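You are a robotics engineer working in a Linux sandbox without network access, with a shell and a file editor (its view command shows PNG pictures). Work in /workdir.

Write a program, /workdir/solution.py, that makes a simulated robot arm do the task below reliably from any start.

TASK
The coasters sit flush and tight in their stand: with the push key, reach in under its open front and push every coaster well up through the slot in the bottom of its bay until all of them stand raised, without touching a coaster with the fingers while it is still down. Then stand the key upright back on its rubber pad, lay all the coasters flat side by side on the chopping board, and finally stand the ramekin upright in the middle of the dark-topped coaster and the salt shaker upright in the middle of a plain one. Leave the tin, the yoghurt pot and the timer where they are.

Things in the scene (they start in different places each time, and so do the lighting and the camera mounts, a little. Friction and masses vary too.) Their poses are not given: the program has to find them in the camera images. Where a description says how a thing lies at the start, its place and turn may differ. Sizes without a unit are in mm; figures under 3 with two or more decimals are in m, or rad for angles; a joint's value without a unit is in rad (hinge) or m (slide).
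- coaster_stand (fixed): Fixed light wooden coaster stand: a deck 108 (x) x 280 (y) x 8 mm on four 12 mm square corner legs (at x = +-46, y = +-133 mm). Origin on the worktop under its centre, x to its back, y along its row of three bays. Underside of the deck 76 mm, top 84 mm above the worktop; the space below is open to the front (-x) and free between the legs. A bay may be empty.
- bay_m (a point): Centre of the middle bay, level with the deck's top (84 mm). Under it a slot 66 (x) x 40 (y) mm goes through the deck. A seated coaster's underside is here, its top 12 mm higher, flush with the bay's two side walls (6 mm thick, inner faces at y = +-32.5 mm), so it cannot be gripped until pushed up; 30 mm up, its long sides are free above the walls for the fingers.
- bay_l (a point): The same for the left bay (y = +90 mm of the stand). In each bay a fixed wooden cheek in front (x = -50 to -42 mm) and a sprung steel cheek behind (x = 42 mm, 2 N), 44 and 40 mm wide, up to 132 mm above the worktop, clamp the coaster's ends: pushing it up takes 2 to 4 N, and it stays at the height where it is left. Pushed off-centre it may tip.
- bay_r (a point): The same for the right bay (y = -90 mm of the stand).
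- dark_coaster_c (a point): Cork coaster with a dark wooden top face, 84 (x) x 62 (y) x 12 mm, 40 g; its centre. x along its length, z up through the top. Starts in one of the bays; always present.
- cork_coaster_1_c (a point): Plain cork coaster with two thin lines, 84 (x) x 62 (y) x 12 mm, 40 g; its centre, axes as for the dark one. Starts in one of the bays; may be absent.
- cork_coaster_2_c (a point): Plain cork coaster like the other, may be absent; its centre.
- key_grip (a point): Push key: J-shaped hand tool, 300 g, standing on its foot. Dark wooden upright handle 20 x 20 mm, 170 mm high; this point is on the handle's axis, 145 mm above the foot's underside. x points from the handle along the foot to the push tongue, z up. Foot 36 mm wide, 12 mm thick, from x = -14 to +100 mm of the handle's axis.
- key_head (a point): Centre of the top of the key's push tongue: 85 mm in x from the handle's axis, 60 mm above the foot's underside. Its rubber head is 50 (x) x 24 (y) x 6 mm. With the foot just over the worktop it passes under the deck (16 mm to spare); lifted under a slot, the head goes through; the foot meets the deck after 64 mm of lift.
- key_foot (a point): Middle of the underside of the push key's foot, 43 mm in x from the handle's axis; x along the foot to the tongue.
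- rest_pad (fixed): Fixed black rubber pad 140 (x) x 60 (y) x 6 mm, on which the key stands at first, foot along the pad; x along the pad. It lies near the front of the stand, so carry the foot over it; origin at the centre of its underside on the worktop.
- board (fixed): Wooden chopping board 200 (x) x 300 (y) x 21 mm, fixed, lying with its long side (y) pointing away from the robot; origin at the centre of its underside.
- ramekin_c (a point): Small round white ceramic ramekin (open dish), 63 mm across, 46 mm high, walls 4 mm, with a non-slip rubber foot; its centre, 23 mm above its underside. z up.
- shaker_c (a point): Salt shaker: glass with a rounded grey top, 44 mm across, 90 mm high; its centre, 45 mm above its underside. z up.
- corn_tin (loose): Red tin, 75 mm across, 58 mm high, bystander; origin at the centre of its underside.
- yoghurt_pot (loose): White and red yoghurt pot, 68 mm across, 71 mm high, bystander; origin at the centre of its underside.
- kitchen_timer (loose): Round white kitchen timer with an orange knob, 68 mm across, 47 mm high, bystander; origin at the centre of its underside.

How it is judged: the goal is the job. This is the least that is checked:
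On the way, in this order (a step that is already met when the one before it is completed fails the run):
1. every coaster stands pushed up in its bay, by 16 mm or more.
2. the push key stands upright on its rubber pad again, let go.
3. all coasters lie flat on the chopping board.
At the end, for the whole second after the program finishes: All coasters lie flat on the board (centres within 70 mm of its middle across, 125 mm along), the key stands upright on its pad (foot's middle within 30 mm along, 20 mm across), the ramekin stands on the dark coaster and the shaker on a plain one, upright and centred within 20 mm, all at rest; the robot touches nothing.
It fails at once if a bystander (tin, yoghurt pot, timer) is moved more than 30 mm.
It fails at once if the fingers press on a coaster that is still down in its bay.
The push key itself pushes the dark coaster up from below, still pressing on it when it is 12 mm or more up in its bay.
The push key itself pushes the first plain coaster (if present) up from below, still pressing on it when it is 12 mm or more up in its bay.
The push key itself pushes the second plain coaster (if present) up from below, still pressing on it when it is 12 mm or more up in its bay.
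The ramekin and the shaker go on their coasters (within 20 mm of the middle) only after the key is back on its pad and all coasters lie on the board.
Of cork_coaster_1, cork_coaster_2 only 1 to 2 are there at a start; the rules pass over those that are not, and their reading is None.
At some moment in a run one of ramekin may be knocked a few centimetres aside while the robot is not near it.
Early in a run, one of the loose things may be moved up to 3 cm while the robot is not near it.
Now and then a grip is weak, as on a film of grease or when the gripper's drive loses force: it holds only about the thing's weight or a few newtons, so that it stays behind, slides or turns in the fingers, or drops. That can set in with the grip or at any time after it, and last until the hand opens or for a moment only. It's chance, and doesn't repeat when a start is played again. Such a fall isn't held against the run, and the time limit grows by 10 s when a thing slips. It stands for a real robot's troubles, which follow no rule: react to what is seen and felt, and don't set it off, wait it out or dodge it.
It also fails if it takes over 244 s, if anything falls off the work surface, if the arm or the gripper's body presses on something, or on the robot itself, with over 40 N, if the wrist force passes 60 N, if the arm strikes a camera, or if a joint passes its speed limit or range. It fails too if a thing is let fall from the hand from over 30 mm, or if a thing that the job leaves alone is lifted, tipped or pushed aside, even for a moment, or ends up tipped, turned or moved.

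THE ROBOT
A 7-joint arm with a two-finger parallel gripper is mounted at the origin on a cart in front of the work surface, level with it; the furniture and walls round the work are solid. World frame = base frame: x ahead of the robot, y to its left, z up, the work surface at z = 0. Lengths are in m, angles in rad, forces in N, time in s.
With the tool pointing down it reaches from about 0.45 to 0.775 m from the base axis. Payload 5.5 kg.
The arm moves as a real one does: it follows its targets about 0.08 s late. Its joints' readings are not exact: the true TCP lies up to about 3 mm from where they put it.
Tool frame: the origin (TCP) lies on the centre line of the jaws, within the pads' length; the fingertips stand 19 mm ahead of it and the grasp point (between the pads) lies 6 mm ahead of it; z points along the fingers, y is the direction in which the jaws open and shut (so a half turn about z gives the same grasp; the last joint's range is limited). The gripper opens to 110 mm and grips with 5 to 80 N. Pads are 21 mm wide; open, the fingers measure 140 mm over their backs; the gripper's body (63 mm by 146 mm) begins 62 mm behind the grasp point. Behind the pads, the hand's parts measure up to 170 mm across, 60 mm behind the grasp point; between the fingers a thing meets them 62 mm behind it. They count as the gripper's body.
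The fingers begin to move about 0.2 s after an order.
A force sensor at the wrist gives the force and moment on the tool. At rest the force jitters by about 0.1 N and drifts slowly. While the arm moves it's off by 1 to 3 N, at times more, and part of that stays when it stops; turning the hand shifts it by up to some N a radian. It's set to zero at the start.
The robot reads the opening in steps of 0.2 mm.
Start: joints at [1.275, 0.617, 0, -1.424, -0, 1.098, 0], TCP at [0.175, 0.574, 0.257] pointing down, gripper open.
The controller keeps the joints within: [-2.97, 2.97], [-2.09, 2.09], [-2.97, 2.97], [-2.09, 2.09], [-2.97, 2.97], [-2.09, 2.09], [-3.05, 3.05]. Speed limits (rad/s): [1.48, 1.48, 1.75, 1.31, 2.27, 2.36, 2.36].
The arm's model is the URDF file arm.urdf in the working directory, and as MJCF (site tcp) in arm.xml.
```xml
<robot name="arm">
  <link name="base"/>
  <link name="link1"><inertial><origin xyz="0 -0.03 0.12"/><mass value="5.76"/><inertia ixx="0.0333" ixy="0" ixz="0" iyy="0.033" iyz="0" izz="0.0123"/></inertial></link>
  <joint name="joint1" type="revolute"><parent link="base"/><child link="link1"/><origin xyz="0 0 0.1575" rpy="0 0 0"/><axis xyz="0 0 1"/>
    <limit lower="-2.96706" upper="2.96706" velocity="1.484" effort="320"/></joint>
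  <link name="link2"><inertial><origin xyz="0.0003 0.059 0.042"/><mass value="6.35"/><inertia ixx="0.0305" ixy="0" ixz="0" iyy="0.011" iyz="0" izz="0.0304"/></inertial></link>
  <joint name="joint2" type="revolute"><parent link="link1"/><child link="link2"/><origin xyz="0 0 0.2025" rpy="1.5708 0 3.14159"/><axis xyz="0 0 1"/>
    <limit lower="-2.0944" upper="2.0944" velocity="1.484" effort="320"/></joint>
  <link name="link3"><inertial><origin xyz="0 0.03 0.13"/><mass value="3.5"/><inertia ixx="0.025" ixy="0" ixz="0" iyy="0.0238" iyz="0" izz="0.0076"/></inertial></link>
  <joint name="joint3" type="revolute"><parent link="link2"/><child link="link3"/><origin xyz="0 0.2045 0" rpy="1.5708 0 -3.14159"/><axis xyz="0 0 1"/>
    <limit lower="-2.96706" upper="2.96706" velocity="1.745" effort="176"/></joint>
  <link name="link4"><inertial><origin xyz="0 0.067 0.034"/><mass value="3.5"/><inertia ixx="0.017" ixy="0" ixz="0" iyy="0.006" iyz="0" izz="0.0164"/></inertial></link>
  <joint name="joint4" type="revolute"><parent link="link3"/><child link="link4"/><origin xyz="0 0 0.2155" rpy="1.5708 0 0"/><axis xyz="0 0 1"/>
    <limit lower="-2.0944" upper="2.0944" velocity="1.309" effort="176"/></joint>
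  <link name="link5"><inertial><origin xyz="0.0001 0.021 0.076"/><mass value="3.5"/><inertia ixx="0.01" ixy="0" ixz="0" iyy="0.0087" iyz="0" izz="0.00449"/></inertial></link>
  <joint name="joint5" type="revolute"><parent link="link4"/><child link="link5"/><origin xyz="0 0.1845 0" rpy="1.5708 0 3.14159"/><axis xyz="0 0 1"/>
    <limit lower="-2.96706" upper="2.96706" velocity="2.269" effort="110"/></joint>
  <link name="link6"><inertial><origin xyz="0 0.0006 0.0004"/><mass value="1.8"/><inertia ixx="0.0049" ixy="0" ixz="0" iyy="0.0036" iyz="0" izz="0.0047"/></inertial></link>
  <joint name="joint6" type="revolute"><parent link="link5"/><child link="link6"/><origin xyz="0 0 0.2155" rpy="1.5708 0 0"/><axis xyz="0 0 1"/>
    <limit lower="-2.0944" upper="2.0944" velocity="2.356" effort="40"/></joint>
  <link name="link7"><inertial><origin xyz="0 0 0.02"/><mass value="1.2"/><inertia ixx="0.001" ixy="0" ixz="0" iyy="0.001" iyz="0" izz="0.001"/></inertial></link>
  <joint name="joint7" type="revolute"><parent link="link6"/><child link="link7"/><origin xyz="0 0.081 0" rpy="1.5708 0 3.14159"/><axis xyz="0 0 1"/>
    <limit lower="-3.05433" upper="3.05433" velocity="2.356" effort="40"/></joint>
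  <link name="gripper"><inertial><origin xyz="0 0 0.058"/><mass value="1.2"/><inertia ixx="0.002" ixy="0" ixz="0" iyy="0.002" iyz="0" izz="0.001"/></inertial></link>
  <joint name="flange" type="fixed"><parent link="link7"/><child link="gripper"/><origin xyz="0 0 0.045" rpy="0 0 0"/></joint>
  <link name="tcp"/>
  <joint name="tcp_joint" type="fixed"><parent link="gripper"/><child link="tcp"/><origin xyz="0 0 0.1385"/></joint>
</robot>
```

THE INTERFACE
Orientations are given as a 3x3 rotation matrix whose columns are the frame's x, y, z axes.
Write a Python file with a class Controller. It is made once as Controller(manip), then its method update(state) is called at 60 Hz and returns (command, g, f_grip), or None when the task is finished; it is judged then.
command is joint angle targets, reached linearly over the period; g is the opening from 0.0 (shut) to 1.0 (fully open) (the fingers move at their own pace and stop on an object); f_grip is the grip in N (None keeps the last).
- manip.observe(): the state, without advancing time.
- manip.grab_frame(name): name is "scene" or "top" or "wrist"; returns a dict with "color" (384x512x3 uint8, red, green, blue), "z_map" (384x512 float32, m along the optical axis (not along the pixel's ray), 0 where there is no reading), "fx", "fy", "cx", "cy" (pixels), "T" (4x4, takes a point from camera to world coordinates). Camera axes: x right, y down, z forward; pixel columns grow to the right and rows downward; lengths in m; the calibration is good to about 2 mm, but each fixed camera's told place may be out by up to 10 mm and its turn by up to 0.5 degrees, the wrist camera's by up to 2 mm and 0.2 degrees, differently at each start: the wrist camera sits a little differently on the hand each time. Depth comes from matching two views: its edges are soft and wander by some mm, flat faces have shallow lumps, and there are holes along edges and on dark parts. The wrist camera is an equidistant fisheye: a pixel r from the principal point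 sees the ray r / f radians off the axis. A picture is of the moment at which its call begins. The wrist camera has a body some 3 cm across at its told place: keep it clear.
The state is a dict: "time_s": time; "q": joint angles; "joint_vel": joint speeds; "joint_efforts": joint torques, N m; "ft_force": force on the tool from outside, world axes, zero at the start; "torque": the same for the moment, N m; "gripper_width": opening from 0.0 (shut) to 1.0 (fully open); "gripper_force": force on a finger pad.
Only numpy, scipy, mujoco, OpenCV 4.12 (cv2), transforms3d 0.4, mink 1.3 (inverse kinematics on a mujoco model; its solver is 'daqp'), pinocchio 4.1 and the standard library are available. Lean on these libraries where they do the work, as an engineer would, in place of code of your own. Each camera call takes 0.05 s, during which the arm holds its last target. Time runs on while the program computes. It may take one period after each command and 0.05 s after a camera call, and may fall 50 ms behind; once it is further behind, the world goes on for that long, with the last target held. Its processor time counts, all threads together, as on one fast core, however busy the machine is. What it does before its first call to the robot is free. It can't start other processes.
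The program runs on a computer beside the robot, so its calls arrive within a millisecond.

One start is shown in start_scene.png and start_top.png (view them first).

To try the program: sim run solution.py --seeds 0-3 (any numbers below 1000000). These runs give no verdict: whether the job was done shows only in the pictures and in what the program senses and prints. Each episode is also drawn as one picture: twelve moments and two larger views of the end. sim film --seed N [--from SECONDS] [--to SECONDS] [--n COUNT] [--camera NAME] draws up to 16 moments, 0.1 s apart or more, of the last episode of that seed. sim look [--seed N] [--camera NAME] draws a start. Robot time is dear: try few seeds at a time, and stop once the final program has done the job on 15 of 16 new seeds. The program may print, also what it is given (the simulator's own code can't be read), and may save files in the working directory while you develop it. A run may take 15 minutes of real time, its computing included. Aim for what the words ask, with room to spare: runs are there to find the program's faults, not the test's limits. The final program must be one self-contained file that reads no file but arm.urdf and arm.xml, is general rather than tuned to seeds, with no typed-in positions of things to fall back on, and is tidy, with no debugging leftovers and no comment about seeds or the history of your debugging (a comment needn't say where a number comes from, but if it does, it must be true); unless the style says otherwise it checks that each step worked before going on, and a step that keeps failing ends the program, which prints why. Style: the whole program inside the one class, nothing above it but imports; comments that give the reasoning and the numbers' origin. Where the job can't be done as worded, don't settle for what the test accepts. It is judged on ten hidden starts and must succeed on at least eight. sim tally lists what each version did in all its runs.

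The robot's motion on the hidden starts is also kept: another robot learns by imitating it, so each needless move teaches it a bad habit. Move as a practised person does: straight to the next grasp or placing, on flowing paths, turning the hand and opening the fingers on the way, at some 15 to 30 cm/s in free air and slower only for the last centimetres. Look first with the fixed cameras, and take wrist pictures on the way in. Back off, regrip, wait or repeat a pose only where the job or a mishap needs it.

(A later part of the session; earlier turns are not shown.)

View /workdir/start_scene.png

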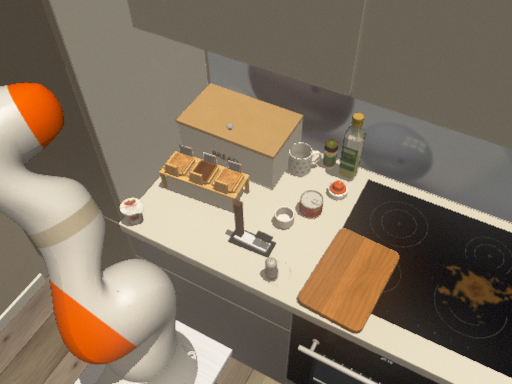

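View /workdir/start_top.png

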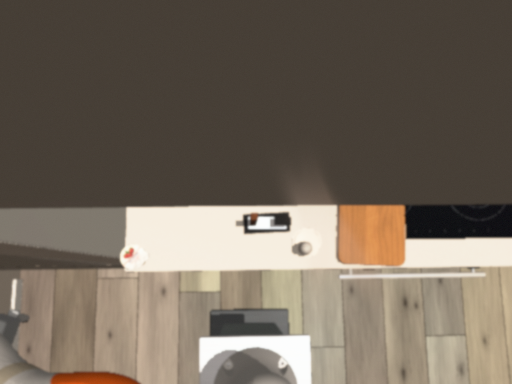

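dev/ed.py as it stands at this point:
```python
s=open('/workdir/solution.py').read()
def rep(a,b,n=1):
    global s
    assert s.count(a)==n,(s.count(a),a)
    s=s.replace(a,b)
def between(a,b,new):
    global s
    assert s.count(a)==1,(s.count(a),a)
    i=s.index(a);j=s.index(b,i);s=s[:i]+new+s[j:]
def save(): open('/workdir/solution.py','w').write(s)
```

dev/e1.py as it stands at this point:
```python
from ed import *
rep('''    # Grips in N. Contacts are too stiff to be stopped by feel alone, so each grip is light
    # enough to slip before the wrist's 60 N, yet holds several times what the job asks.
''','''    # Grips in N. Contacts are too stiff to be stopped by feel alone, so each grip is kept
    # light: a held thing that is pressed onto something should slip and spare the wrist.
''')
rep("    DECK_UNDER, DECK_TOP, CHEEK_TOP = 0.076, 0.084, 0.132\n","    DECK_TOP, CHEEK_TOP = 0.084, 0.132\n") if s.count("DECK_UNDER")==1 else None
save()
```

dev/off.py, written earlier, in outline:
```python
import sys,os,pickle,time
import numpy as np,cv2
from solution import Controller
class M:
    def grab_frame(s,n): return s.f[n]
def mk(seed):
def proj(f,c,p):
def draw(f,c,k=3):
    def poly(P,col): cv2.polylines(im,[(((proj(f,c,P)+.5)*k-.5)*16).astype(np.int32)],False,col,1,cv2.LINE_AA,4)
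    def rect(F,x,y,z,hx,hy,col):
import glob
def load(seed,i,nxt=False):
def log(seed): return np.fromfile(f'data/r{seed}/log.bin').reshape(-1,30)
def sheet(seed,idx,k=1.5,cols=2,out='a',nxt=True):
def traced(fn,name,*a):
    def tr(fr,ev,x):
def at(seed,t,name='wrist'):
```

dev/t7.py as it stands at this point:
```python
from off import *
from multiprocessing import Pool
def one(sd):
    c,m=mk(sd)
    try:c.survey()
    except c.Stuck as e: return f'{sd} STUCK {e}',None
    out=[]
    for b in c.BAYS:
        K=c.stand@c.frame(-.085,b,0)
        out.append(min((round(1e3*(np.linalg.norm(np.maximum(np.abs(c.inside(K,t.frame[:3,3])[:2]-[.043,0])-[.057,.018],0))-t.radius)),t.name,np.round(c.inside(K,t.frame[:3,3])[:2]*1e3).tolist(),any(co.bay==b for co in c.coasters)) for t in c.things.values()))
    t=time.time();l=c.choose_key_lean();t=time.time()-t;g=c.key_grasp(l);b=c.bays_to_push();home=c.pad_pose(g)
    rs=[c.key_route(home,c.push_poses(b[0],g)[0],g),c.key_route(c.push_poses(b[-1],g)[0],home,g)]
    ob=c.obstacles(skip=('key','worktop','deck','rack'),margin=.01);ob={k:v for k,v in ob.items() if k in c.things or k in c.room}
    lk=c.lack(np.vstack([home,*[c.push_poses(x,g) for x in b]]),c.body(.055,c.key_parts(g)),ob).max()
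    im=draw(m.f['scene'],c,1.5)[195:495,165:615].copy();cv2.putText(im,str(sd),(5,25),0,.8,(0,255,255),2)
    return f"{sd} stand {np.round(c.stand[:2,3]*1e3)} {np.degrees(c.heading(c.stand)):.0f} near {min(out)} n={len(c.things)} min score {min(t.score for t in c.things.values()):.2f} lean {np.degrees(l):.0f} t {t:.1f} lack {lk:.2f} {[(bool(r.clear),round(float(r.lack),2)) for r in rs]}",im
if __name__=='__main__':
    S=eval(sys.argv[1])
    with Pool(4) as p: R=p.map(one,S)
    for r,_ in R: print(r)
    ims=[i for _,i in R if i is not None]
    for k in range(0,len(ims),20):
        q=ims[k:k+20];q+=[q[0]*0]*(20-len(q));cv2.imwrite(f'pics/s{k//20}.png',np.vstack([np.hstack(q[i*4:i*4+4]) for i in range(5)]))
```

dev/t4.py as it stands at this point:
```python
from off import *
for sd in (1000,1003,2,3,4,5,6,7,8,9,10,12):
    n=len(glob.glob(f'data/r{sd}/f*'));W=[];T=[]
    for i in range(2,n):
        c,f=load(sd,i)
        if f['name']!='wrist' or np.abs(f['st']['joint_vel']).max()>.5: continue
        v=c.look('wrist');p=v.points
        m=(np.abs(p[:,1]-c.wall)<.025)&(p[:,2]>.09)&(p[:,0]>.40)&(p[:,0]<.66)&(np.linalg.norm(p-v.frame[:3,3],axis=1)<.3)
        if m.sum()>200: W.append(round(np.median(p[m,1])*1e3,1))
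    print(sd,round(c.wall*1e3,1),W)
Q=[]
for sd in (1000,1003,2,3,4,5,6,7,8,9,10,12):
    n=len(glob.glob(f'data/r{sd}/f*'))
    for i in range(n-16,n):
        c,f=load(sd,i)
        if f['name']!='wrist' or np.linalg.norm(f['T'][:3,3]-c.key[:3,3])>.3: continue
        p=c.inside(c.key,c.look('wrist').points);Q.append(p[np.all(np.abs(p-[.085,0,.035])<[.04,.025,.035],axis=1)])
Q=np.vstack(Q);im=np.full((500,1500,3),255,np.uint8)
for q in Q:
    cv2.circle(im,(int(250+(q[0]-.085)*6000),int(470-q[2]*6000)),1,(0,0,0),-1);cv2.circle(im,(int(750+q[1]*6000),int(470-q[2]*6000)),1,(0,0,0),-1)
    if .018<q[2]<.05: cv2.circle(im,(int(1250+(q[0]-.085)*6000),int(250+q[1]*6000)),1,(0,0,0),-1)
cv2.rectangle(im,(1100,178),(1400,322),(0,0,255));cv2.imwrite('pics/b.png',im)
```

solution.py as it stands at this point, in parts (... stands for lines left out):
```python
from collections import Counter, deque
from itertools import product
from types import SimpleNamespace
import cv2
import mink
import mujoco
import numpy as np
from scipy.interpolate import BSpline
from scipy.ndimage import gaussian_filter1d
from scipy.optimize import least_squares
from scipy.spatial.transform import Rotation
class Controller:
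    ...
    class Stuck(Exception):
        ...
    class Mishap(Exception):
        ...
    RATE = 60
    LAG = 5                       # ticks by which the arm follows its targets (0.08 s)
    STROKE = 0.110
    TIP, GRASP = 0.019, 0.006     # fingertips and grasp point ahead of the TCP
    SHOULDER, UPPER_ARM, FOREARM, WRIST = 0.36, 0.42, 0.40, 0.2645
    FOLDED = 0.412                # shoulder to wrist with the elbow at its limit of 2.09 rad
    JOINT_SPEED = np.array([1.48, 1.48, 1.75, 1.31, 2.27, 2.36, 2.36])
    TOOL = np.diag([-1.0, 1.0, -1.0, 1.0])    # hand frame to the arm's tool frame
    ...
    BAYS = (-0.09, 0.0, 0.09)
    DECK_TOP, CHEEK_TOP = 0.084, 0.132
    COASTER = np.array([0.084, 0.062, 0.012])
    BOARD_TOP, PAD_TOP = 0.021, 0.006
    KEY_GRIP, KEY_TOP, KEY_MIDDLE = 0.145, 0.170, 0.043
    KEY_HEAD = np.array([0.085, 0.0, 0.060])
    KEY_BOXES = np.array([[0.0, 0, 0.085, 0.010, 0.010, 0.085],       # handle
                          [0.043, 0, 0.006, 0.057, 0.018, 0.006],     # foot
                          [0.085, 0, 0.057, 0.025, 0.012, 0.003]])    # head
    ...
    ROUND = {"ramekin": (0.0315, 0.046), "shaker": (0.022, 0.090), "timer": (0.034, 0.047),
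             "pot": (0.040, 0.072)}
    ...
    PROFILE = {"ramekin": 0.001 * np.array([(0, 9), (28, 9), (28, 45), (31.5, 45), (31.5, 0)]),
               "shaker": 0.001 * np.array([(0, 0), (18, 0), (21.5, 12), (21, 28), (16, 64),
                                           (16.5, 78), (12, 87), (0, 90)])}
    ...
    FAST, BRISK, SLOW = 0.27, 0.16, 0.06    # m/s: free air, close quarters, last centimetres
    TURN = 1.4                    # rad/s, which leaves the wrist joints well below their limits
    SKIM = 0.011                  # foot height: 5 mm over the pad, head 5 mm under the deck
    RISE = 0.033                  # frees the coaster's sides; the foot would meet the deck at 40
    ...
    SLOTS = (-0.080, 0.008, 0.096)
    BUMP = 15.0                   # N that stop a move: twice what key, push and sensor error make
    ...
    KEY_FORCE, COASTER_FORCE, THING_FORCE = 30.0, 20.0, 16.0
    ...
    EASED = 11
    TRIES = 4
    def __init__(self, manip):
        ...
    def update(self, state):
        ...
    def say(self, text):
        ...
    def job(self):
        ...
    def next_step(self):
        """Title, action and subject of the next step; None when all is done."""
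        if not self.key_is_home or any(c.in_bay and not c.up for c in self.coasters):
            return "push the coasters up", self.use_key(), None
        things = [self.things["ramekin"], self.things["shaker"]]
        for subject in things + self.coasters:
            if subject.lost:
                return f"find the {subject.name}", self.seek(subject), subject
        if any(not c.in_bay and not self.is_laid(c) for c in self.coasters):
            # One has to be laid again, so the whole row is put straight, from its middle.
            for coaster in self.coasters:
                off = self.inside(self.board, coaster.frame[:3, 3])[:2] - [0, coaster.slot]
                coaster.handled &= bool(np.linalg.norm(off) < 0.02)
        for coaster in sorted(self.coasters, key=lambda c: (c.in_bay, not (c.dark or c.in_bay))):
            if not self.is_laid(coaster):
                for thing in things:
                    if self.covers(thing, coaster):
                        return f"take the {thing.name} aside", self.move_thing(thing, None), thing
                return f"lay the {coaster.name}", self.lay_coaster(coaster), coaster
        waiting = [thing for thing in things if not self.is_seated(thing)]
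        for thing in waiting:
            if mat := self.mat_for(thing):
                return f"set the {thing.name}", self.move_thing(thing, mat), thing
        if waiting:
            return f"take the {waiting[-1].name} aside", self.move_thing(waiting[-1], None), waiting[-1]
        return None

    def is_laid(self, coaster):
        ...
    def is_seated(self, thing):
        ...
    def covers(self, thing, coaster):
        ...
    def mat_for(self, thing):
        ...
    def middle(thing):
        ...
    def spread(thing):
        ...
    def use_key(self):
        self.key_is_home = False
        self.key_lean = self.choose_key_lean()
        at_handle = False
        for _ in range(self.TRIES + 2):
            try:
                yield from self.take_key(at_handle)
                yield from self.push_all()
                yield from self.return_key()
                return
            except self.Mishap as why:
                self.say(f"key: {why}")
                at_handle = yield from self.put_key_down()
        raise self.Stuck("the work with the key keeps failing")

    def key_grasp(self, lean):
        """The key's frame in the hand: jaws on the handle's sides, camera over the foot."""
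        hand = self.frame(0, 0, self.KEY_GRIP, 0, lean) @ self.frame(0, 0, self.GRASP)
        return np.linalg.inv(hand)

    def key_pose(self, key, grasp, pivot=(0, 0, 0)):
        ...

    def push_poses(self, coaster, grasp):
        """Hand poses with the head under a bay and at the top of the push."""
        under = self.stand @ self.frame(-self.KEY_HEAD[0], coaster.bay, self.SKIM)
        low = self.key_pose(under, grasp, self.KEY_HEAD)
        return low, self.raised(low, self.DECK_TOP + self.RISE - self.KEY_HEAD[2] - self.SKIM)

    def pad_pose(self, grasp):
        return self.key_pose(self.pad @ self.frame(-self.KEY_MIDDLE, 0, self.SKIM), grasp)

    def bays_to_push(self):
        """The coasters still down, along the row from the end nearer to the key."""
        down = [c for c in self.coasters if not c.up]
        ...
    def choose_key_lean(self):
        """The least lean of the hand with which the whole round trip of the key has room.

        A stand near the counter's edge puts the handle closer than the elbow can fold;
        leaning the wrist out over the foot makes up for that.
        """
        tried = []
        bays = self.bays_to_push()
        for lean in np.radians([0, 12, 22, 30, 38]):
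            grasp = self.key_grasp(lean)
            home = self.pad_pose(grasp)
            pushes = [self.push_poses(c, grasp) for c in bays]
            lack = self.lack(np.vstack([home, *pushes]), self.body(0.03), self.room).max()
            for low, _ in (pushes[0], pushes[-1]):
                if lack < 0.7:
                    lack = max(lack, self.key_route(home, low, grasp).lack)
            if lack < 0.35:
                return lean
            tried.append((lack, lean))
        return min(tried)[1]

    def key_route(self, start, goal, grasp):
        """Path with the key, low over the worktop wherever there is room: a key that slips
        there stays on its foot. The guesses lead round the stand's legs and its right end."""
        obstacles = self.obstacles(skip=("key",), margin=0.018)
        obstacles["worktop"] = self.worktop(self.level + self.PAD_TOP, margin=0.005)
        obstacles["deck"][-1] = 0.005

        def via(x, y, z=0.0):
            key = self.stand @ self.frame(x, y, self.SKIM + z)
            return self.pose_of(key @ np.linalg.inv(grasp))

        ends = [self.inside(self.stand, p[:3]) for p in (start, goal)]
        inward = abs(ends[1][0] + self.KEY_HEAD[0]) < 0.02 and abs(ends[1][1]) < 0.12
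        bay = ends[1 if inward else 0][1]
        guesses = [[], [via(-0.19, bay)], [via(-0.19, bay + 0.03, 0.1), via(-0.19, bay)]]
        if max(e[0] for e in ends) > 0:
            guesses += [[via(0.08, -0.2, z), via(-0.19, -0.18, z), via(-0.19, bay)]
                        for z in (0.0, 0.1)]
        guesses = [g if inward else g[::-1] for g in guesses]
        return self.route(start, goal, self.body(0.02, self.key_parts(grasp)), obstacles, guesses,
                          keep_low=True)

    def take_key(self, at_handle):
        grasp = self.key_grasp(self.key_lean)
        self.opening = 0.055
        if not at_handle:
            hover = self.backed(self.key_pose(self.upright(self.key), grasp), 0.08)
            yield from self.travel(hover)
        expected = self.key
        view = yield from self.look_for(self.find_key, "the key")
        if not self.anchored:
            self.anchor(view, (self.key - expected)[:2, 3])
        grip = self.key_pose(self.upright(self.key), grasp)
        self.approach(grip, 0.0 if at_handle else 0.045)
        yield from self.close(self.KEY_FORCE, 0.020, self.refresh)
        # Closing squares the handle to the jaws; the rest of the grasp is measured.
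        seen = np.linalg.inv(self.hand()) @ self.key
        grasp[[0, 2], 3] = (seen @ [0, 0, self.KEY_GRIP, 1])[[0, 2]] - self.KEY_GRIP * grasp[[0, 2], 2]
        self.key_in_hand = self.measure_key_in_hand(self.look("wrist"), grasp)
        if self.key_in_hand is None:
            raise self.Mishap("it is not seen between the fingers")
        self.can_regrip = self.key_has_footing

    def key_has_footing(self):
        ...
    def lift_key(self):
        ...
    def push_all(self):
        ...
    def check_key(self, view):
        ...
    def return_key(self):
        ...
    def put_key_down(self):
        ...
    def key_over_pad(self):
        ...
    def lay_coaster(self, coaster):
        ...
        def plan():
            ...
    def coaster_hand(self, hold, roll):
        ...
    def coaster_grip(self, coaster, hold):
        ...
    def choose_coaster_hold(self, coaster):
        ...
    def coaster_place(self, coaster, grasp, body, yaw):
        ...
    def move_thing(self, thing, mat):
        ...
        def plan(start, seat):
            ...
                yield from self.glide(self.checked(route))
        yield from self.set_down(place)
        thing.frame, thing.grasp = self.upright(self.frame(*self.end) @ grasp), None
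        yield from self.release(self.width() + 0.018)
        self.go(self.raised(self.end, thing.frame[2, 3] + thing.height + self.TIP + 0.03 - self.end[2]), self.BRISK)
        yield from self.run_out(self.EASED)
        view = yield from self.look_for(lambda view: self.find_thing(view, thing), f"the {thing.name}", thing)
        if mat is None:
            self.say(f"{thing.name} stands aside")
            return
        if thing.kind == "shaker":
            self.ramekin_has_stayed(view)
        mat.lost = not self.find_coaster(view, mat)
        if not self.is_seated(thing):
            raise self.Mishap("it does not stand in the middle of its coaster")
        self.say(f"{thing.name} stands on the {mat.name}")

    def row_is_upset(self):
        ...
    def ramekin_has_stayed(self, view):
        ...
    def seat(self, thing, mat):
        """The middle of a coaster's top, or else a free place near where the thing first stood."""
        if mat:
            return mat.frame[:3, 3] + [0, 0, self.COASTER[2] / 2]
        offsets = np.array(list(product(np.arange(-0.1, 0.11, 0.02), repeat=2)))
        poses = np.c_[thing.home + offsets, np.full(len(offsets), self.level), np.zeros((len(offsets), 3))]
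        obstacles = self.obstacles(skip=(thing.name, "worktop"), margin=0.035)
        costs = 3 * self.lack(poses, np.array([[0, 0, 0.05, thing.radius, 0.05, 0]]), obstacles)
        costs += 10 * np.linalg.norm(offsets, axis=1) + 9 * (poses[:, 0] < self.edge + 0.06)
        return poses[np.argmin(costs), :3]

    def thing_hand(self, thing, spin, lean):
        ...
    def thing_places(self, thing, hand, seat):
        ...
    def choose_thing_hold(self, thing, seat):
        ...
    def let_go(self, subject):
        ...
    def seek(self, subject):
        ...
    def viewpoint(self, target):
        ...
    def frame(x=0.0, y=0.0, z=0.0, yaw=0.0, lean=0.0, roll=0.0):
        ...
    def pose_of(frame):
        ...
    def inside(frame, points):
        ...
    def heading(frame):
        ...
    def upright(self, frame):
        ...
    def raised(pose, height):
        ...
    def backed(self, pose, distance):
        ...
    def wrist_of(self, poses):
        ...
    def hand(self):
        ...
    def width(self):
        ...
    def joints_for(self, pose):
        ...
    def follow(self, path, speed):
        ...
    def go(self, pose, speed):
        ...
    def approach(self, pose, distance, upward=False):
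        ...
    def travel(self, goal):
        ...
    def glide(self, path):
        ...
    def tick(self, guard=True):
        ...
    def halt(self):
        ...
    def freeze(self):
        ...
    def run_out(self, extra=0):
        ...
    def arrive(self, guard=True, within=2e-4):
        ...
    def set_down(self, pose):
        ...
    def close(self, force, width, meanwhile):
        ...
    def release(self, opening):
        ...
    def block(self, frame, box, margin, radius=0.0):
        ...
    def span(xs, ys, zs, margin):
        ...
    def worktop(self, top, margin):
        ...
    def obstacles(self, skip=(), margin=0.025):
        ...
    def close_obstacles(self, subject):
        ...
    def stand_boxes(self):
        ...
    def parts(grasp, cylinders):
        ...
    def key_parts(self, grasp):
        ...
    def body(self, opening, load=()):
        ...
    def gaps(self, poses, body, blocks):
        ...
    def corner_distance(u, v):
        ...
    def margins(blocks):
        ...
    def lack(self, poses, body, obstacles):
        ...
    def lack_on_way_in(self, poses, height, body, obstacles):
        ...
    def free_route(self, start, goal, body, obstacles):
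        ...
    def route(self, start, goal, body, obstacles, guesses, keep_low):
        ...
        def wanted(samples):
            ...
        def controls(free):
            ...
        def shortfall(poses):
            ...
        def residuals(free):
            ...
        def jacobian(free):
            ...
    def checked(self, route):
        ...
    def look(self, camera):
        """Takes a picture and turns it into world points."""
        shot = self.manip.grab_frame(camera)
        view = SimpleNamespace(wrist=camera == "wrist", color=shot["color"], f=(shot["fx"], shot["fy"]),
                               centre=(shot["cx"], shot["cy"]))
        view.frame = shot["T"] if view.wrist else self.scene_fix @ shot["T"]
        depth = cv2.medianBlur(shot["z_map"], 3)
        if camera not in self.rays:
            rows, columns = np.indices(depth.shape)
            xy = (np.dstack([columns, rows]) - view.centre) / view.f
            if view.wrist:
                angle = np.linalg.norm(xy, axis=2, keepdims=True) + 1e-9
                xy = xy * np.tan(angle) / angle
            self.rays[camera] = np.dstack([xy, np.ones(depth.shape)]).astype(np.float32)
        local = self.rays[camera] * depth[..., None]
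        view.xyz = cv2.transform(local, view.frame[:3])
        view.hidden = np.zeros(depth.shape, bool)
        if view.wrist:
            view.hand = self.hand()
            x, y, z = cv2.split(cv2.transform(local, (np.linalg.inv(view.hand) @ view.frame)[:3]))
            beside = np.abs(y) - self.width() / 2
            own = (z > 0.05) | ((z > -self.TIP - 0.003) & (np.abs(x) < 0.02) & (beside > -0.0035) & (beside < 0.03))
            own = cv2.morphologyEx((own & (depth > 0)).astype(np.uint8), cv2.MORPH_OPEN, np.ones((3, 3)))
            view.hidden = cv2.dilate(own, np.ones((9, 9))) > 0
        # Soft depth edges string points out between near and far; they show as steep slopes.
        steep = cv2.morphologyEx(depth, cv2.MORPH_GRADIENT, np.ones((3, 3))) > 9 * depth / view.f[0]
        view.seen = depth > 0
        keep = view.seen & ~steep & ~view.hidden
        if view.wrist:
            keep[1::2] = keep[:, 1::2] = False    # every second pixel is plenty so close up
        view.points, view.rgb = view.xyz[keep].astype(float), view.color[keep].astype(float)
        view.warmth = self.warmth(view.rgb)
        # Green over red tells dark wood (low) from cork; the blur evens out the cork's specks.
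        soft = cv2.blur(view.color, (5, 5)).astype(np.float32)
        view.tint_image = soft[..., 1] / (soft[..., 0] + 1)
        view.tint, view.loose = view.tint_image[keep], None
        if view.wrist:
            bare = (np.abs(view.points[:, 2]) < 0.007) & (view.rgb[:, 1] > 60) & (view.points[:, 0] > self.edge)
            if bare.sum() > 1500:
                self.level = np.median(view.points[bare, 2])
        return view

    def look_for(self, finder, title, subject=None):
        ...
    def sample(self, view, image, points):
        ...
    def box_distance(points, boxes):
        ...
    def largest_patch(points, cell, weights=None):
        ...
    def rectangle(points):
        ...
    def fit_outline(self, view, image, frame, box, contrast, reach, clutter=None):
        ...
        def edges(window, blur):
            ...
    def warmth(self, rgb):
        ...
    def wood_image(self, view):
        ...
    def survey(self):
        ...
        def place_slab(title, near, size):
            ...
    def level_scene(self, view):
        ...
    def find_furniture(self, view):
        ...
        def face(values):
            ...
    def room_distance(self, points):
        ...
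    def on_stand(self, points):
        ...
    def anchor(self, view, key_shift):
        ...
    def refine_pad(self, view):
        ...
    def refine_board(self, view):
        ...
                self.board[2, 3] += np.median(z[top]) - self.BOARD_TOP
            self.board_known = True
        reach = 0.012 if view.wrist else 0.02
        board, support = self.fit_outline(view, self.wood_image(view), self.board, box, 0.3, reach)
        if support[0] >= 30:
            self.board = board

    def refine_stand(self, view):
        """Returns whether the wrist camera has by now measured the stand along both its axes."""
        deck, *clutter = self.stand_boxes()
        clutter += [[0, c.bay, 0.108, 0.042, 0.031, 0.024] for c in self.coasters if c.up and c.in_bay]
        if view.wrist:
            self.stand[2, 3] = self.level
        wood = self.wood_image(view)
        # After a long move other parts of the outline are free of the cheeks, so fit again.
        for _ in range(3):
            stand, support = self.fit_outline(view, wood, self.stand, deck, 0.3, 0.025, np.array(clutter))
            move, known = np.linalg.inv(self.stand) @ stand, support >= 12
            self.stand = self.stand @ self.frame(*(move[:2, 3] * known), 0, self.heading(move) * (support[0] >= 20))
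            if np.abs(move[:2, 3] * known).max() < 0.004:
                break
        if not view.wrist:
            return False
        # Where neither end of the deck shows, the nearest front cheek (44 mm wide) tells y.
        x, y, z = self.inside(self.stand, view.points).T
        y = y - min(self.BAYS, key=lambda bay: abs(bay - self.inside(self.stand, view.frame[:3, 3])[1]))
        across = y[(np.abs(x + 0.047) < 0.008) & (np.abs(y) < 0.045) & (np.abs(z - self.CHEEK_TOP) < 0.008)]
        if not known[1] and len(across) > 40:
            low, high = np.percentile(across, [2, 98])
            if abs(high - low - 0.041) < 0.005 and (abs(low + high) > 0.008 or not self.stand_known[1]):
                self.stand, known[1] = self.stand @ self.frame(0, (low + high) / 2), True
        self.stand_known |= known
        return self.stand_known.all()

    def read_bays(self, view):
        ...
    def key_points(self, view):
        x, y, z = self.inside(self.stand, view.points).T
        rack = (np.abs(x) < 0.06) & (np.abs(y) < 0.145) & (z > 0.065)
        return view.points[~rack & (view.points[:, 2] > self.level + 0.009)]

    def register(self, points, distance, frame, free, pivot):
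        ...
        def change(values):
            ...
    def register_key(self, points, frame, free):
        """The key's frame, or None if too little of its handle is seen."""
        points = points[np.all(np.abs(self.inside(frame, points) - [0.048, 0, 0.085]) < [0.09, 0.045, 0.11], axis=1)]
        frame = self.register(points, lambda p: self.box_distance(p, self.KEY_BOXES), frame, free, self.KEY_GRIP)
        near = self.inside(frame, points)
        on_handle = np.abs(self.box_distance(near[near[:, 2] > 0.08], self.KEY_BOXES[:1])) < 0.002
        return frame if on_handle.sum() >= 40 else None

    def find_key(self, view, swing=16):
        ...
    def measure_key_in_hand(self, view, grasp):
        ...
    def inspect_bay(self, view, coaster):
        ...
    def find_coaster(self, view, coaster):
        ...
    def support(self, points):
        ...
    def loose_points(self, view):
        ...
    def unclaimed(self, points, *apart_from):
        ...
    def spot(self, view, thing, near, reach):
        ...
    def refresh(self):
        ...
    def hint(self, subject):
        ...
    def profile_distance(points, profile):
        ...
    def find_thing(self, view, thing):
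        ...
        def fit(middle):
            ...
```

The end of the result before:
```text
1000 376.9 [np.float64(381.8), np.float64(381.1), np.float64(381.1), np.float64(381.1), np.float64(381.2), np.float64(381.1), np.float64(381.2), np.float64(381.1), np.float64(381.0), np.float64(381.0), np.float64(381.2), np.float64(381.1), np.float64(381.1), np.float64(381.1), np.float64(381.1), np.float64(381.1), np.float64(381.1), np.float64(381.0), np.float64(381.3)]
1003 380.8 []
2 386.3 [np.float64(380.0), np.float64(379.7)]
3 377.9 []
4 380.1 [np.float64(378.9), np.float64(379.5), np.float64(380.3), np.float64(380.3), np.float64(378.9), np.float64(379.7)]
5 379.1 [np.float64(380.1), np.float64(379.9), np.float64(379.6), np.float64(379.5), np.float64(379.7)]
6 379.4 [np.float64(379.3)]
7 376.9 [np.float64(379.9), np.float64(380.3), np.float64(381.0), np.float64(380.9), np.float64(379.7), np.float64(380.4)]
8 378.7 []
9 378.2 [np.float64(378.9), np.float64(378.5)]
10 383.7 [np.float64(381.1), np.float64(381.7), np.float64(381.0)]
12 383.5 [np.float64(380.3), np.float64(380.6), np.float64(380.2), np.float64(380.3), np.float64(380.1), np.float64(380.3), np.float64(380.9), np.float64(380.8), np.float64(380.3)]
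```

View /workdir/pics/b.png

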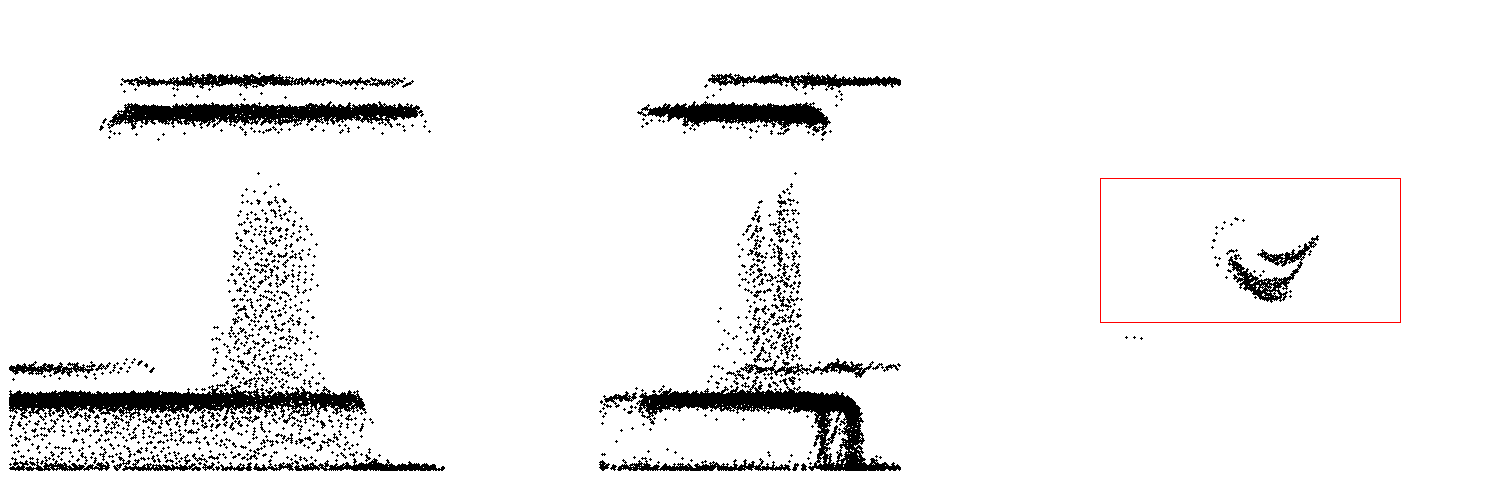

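```bash
cd /workdir && cp solution.py dev/v2.py && cat > dev/e1.py <<'E'
from ed import *
rep('''        if not self.key_is_home or any(c.in_bay and not c.up for c in self.coasters):
            return "push the coasters up", self.use_key(), None
        things = [self.things["ramekin"], self.things["shaker"]]
        for subject in things + self.coasters:
            if subject.lost:
                return f"find the {subject.name}", self.seek(subject), subject
''','''        things = [self.things["ramekin"], self.things["shaker"]]
        for subject in things + self.coasters:
            if subject.lost:
                return f"find the {subject.name}", self.seek(subject), subject
        if not self.key_is_home or self.bays_to_push():
            if self.anchored and (thing := self.in_keys_way()):
                return f"take the {thing.name} aside", self.move_thing(thing, None), thing
            return "push the coasters up", self.use_key(), None
''')
rep('''        for _ in range(self.TRIES + 2):
            try:
                yield from self.take_key(at_handle)
''','''        for attempt in range(self.TRIES + 2):
            try:
                yield from self.reach_key(at_handle)
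                if attempt == 0 and self.in_keys_way():
                    return
                yield from self.take_key(at_handle)
''')
between('''    def key_grasp(self, lean):''','''    def pad_pose(self, grasp):''','''    def in_keys_way(self):
        """The ramekin or the shaker, if it stands in the strip that the key sweeps from bay to bay."""
        bays = [c.bay for c in self.bays_to_push()]
        for thing in (self.things["ramekin"], self.things["shaker"]) if bays else ():
            x, y, _ = self.inside(self.stand, self.middle(thing))
            # The key reaches from 99 mm in front of the bay's centre to 25 mm behind it.
            gap = self.corner_distance(abs(x + 0.037) - 0.062, max(min(bays) - y, y - max(bays)) - 0.018)
            if gap < self.spread(thing) + 0.008:
                return thing
        return None

    def key_grasp(self, lean):
        """The key's frame in the hand: jaws on the handle's sides, camera over the foot. A leaning
        hand takes it a little higher, or its body would hide the handle's top from the camera."""
        hand = self.frame(0, 0, self.KEY_GRIP + 0.01 * np.sin(lean), 0, lean) @ self.frame(0, 0, self.GRASP)
        return np.linalg.inv(hand)

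    def key_pose(self, key, grasp, pivot=(0, 0, 0), most=3):
        """Hand pose that holds the key at `key`, rolled about `pivot` by at `most` so many
        degrees if the arm needs room.

        The wrist is 0.4 m above the foot, so a degree or two keeps the elbow off its limit or
        the wrist off the tall cabinet while the key still stands as good as upright.
        """
        about, rolls = self.frame(*pivot), np.arange(-most, most + 1)
        poses = [self.pose_of(key @ about @ self.frame(roll=roll) @ np.linalg.inv(grasp @ about))
                 for roll in np.radians(rolls)]
        return poses[np.argmin(self.lack(np.array(poses), self.body(0.03), self.room) + 0.15 * np.abs(rolls))]

    def push_poses(self, coaster, grasp):
        """Hand poses with the head under a bay and at the top of the push.

        Where a thing stands close to the handle, the key is turned about its head and goes a
        little further in. At the most, 11 degrees and 3 mm, the slot still has 3 mm all round.
        """
        found = self.obstacles(margin=0.008)
        things, key = {name: found[name] for name in self.things}, np.array(self.key_parts(grasp))
        plans = []
        for turn in (0, 4, -4, 8, -8, 11, -11):
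            head = self.stand @ self.frame(0.003 * abs(turn) / 11, coaster.bay, self.SKIM, np.radians(turn))
            low = self.key_pose(head @ self.frame(-self.KEY_HEAD[0]), grasp, self.KEY_HEAD, 6 if turn else 3)
            poses = np.array([low, self.raised(low, self.DECK_TOP + self.RISE - self.KEY_HEAD[2] - self.SKIM)])
            crowded = self.lack(poses, key, things).max()
            # The arm must keep half its margin to the furniture whatever else is near.
            cramped = max(self.lack(poses, self.body(0.03), self.room).max() - 0.5, 0)
            plans.append((crowded + 5 * cramped + 0.04 * abs(turn), poses))
            if crowded == 0:
                break
        return min(plans, key=lambda plan: plan[0])[1]

''')
rep("        for lean in np.radians([0, 12, 22, 30, 38]):","        for lean in np.radians([0, 12, 22, 30, 38, 46]):")
rep('''            lack = self.lack(np.vstack([home, *pushes]), self.body(0.03), self.room).max()
            for low, _ in (pushes[0], pushes[-1]):
                if lack < 0.7:
                    lack = max(lack, self.key_route(home, low, grasp).lack)
''','''            lack = self.lack(np.vstack([home, *pushes]), self.body(0.03), self.room).max()
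            for start, goal in ((home, pushes[0][0]), (pushes[-1][0], home)):
                # A trip that is not planned to its end ranks behind those that are.
                lack = max(lack, self.key_route(start, goal, grasp).lack) if lack < 0.7 else lack + 1
''')
rep("The guesses lead round the stand's legs and its right end.","The guesses lead round the stand's legs and its ends.")
rep('''            guesses += [[via(0.08, -0.2, z), via(-0.19, -0.18, z), via(-0.19, bay)]
                        for z in (0.0, 0.1)]
''','''            guesses += [[via(0.08, 0.2 * side, z), via(-0.19, 0.18 * side, z), via(-0.19, bay)]
                        for side, z in ((-1, 0.0), (1, 0.0), (-1, 0.1))]
''')
between('''    def take_key(self, at_handle):''','''        self.approach(grip, 0.0 if at_handle''','''    def reach_key(self, at_handle):
        self.opening = 0.055
        if not at_handle:
            grip = self.key_pose(self.upright(self.key), self.key_grasp(self.key_lean))
            yield from self.travel(self.backed(grip, 0.08))
        expected = self.key
        view = yield from self.look_for(self.find_key, "the key")
        if not self.anchored:
            self.anchor(view, (self.key - expected)[:2, 3])

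    def take_key(self, at_handle):
        grasp = self.key_grasp(self.key_lean)
        grip = self.key_pose(self.upright(self.key), grasp)
''')
rep('''        offsets = np.array(list(product(np.arange(-0.1, 0.11, 0.02), repeat=2)))
''','''        offsets = np.array(list(product(np.arange(-0.16, 0.17, 0.02), repeat=2)))
''')
rep('''        costs = 3 * self.lack(poses, np.array([[0, 0, 0.05, thing.radius, 0.05, 0]]), obstacles)
''','''        if not self.key_is_home:
            obstacles["key's way"] = self.block(self.stand, [-0.07, 0, 0.05, 0.09, 0.12, 0.05], 0.035)
        costs = 3 * self.lack(poses, np.array([[0, 0, 0.05, thing.radius, 0.05, 0]]), obstacles)
''')
rep('''        if mat is None:
            self.say(f"{thing.name} stands aside")
''','''        if mat is None:
            thing.home = thing.frame[:2, 3]
            self.say(f"{thing.name} stands aside")
''')
rep("free place near where the thing first stood","free place near where the thing last stood on the worktop")
rep('''        if view.wrist:
            self.stand[2, 3] = self.level
''','''        if view.wrist:
            self.stand[2, 3] = self.level
            self.refine_wall(view)
''')
rep('''    def refine_stand(self, view):''','''    def refine_wall(self, view):
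        """At the left bay the wrist passes within a centimetre or two of the tall cabinet."""
        x, y, z = view.points.T
        face = ((np.abs(y - self.wall) < 0.015) & (z > 0.09) & (x > self.edge + 0.06)
                & (np.linalg.norm(view.points - view.frame[:3, 3], axis=1) < 0.3))
        if face.sum() > 200 and np.std(y[face]) < 0.003:
            shift = np.median(y[face]) - self.wall
            self.wall += shift
            self.room["tall cabinet"][1] += shift

    def refine_stand(self, view):''')
rep('''        return view.points[~rack & (view.points[:, 2] > self.level + 0.009)]
''','''        points = view.points[~rack & (view.points[:, 2] > self.level + 0.009)]
        return points
''')
rep('''        points = view.points[~rack & (view.points[:, 2] > self.level + 0.009)]
        return points
''','''        return view.points[~rack & (view.points[:, 2] > self.level + 0.009)]
''')
rep('''        frame = self.register(points, lambda p: self.box_distance(p, self.KEY_BOXES), frame, free, self.KEY_GRIP)
''','''        # Nothing else is as high as the handle; lower down, a neighbour must not pass for the foot.
        points = points[(self.inside(frame, points)[:, 2] > 0.08) | self.unclaimed(points)]
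        frame = self.register(points, lambda p: self.box_distance(p, self.KEY_BOXES), frame, free, self.KEY_GRIP)
''')
save()
E
cd dev && python3 e1.py && python3 - <<'E'
import re
s=open('t7.py').read()
s=s.replace('''lack {lk:.2f}''','''lack {lk:.2f} push {[np.degrees([p[3]-c.heading(c.stand),p[5]]).round().tolist() for p in (c.push_poses(x,g)[0] for x in b) if abs(p[5])>.01 or abs(p[3]-c.heading(c.stand))>.03]} way {getattr(c.in_keys_way(),'name',None)}''')
open('t7.py','w').write(s)
E
python3 t7.py "list(range(0,81))" | grep -v "lean 0 .* lack 0.00 push \[\] way None \[(True, 0.[01]"; cat > t4.py <<'E'
from off import *
for sd in (1000,7,2,4,12):
  n=len(glob.glob(f'data/r{sd}/f*'))
  for i in range(1,14):
    c,f=load(sd,i,True)
    if f['name']!='wrist': continue
    pot=max((t for t in c.things.values() if t.kind=='pot'),key=lambda t:t.frame[1,3])
    v=c.look('wrist');t=time.time();a,sc=c.spot(v,pot,pot.frame[:2,3],.05);t=time.time()-t
    if sc>.2: print(sd,i,round(f['st']['time_s'],1),np.round(a*1e3),round(sc,2),np.round(pot.frame[:2,3]*1e3),round(t,3))
E
python3 t4.py
```

```text
0 stand [511. 199.] -6 near (-1, 'pot 1', [-49.0, 34.0], True) n=5 min score 0.68 lean 0 t 0.3 lack 0.09 push [[8.0, 0.0]] way None [(True, 0.33), (True, 0.29)]
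1 stand [455.  79.] 4 near (109, 'shaker', [5.0, -149.0], True) n=5 min score 0.80 lean 30 t 1.2 lack 0.00 push [] way None [(True, 0.16), (True, 0.16)]
7 stand [577. 204.] -4 near (53, 'pot 1', [-105.0, 36.0], True) n=5 min score 0.70 lean 0 t 0.1 lack 0.08 push [[0.0, 3.0]] way None [(True, 0.02), (True, 0.02)]
8 stand [439. 134.] 5 near (69, 'pot 2', [85.0, 127.0], True) n=5 min score 0.54 lean 38 t 0.6 lack 0.00 push [] way None [(True, 0.04), (True, 0.12)]
13 stand [562. 146.] -3 near (67, 'pot 2', [-112.0, 62.0], True) n=5 min score 0.73 lean 0 t 0.1 lack 0.02 push [] way None [(True, 0.03), (True, 0.02)]
16 stand [596. 209.] -2 near (71, 'pot 1', [-122.0, 42.0], True) n=5 min score 0.71 lean 0 t 0.1 lack 0.01 push [[0.0, 2.0]] way None [(True, 0.07), (True, 0.06)]
20 stand [482. 145.] 0 near (50, 'pot 1', [11.0, 108.0], False) n=5 min score 0.76 lean 30 t 1.0 lack 0.00 push [] way None [(True, 0.04), (True, 0.06)]
24 stand [480. 198.] -0 near (20, 'pot 1', [-35.0, 74.0], False) n=5 min score 0.73 lean 30 t 1.0 lack 0.00 push [] way None [(True, 0.03), (True, 0.05)]
27 stand [460. 154.] -2 near (47, 'pot 2', [3.0, 105.0], True) n=5 min score 0.70 lean 38 t 0.7 lack 0.00 push [] way None [(True, 0.03), (True, 0.1)]
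30 stand [448. 126.] 1 near (75, 'pot 1', [37.0, 133.0], True) n=5 min score 0.78 lean 38 t 2.3 lack 0.00 push [] way None [(True, 0.5), (True, 0.56)]
32 stand [442.  61.] -5 near (138, 'pot 1', [11.0, 196.0], True) n=5 min score 0.78 lean 30 t 1.2 lack 0.00 push [] way None [(True, 0.15), (True, 0.21)]
33 stand [487. 183.] -4 near (0, 'pot 2', [-37.0, 51.0], True) n=5 min score 0.64 lean 30 t 1.9 lack 0.17 push [[4.0, 0.0]] way None [(True, 0.04), (True, 0.13)]
36 stand [439. 112.] -5 near (60, 'pot 2', [50.0, 118.0], True) n=5 min score 0.73 lean 46 t 1.9 lack 0.00 push [] way None [(True, 0.17), (True, 0.18)]
38 stand [569.  81.] 1 near (81, 'pot 1', [208.0, -73.0], True) n=5 min score 0.71 lean 0 t 0.1 lack 0.06 push [] way None [(True, 0.02), (True, 0.0)]
39 stand [509. 212.] -4 near (-7, 'pot 1', [-42.0, 36.0], True) n=5 min score 0.74 lean 0 t 0.2 lack 0.03 push [[11.0, 0.0]] way None [(True, 0.25), (True, 0.23)]
42 stand [442.  50.] 3 near (91, 'ramekin', [190.0, -101.0], True) n=5 min score 0.76 lean 30 t 1.1 lack 0.00 push [] way None [(True, 0.17), (True, 0.17)]
47 stand [488. 124.] -5 near (80, 'pot 2', [-70.0, 124.0], True) n=5 min score 0.76 lean 30 t 0.9 lack 0.00 push [] way None [(True, 0.03), (True, 0.14)]
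54 stand [519. 139.] -1 near (55, 'pot 1', [-50.0, 106.0], True) n=5 min score 0.53 lean 0 t 0.3 lack 0.00 push [] way None [(True, 0.2), (True, 0.2)]
57 stand [430. 170.] -5 near (49, 'pot 2', [189.0, -14.0], True) n=5 min score 0.64 lean 46 t 1.4 lack 0.00 push [] way None [(True, 0.07), (True, 0.2)]
62 stand [531. 211.] 0 near (14, 'pot 2', [-55.0, 52.0], True) n=5 min score 0.78 lean 0 t 0.2 lack 0.00 push [[0.0, 1.0]] way None [(True, 0.04), (True, 0.05)]
64 stand [584.  96.] -3 near (-22, 'ramekin', [-23.0, -16.0], True) n=5 min score 0.80 lean 0 t 0.1 lack 1.88 push [[-11.0, 0.0]] way ramekin [(True, 0.0), (True, 0.02)]
65 stand [538. 214.] -3 near (45, 'pot 2', [-95.0, 45.0], True) n=5 min score 0.59 lean 0 t 0.1 lack 0.07 push [[-0.0, 1.0]] way None [(True, 0.03), (True, 0.03)]
67 stand [525.  66.] -2 near (90, 'ramekin', [177.0, -112.0], True) n=5 min score 0.59 lean 0 t 0.1 lack 0.11 push [] way None [(True, 0.04), (True, 0.05)]
68 stand [517. 191.] -2 near (33, 'pot 1', [-65.0, 70.0], True) n=5 min score 0.76 lean 0 t 0.2 lack 0.02 push [] way None [(True, 0.04), (True, 0.04)]
72 stand [449. 129.] -5 near (59, 'pot 2', [-13.0, 117.0], True) n=5 min score 0.30 lean 38 t 0.9 lack 0.00 push [] way None [(True, 0.17), (True, 0.24)]
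76 stand [584. 216.] 2 near (23, 'pot 1', [-77.0, 22.0], True) n=5 min score 0.73 lean 0 t 0.1 lack 0.00 push [[-0.0, 1.0]] way None [(True, 0.03), (True, 0.03)]
80 stand [465. 209.] -3 near (-17, 'pot 1', [-29.0, 35.0], True) n=5 min score 0.58 lean 38 t 1.0 lack 1.14 push [[11.0, 3.0]] way None [(True, 0.03), (True, 0.11)]
1000 1 3.8 [368. 332.] 0.49 [372. 336.] 0.02
1000 5 7.6 [363. 327.] 0.41 [372. 336.] 0.028
1000 6 8.6 [363. 335.] 0.88 [372. 336.] 0.019
1000 7 9.9 [359. 328.] 0.37 [372. 336.] 0.04
1000 8 10.9 [360. 338.] 0.73 [372. 336.] 0.026
1000 9 12.1 [367. 347.] 0.55 [372. 336.] 0.036
1000 10 13.2 [362. 346.] 0.92 [372. 336.] 0.021
1000 11 13.2 [362. 346.] 0.91 [372. 336.] 0.021
1000 12 14.3 [359. 356.] 0.63 [372. 336.] 0.039
7 5 5.8 [418. 336.] 0.59 [412. 338.] 0.034
7 6 6.8 [411. 337.] 0.99 [412. 338.] 0.03
7 7 8.2 [424. 335.] 0.55 [412. 338.] 0.046
7 8 9.2 [412. 336.] 0.99 [412. 338.] 0.037
7 9 10.4 [426. 344.] 0.44 [412. 338.] 0.038
7 10 11.4 [416. 353.] 0.41 [412. 338.] 0.028
2 9 7.3 [409. 335.] 1.0 [414. 348.] 0.038
2 10 8.3 [408. 334.] 1.0 [414. 348.] 0.032
2 11 9.6 [408. 334.] 0.99 [414. 348.] 0.044
2 12 10.6 [409. 335.] 1.0 [414. 348.] 0.033
4 5 5.7 [385. 341.] 0.45 [372. 339.] 0.038
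4 6 6.7 [382. 337.] 0.68 [372. 339.] 0.03
4 8 9.0 [387. 335.] 0.59 [372. 339.] 0.04
4 10 11.3 [390. 343.] 0.46 [372. 339.] 0.029
12 5 7.0 [383. 346.] 0.55 [378. 350.] 0.033
12 6 7.2 [385. 347.] 0.45 [378. 350.] 0.037
12 7 7.9 [385. 348.] 0.45 [378. 350.] 0.034
12 11 9.4 [385. 351.] 0.23 [378. 350.] 0.034
12 12 10.4 [381. 341.] 0.64 [378. 350.] 0.03
12 13 11.4 [382. 345.] 0.6 [378. 350.] 0.036
```

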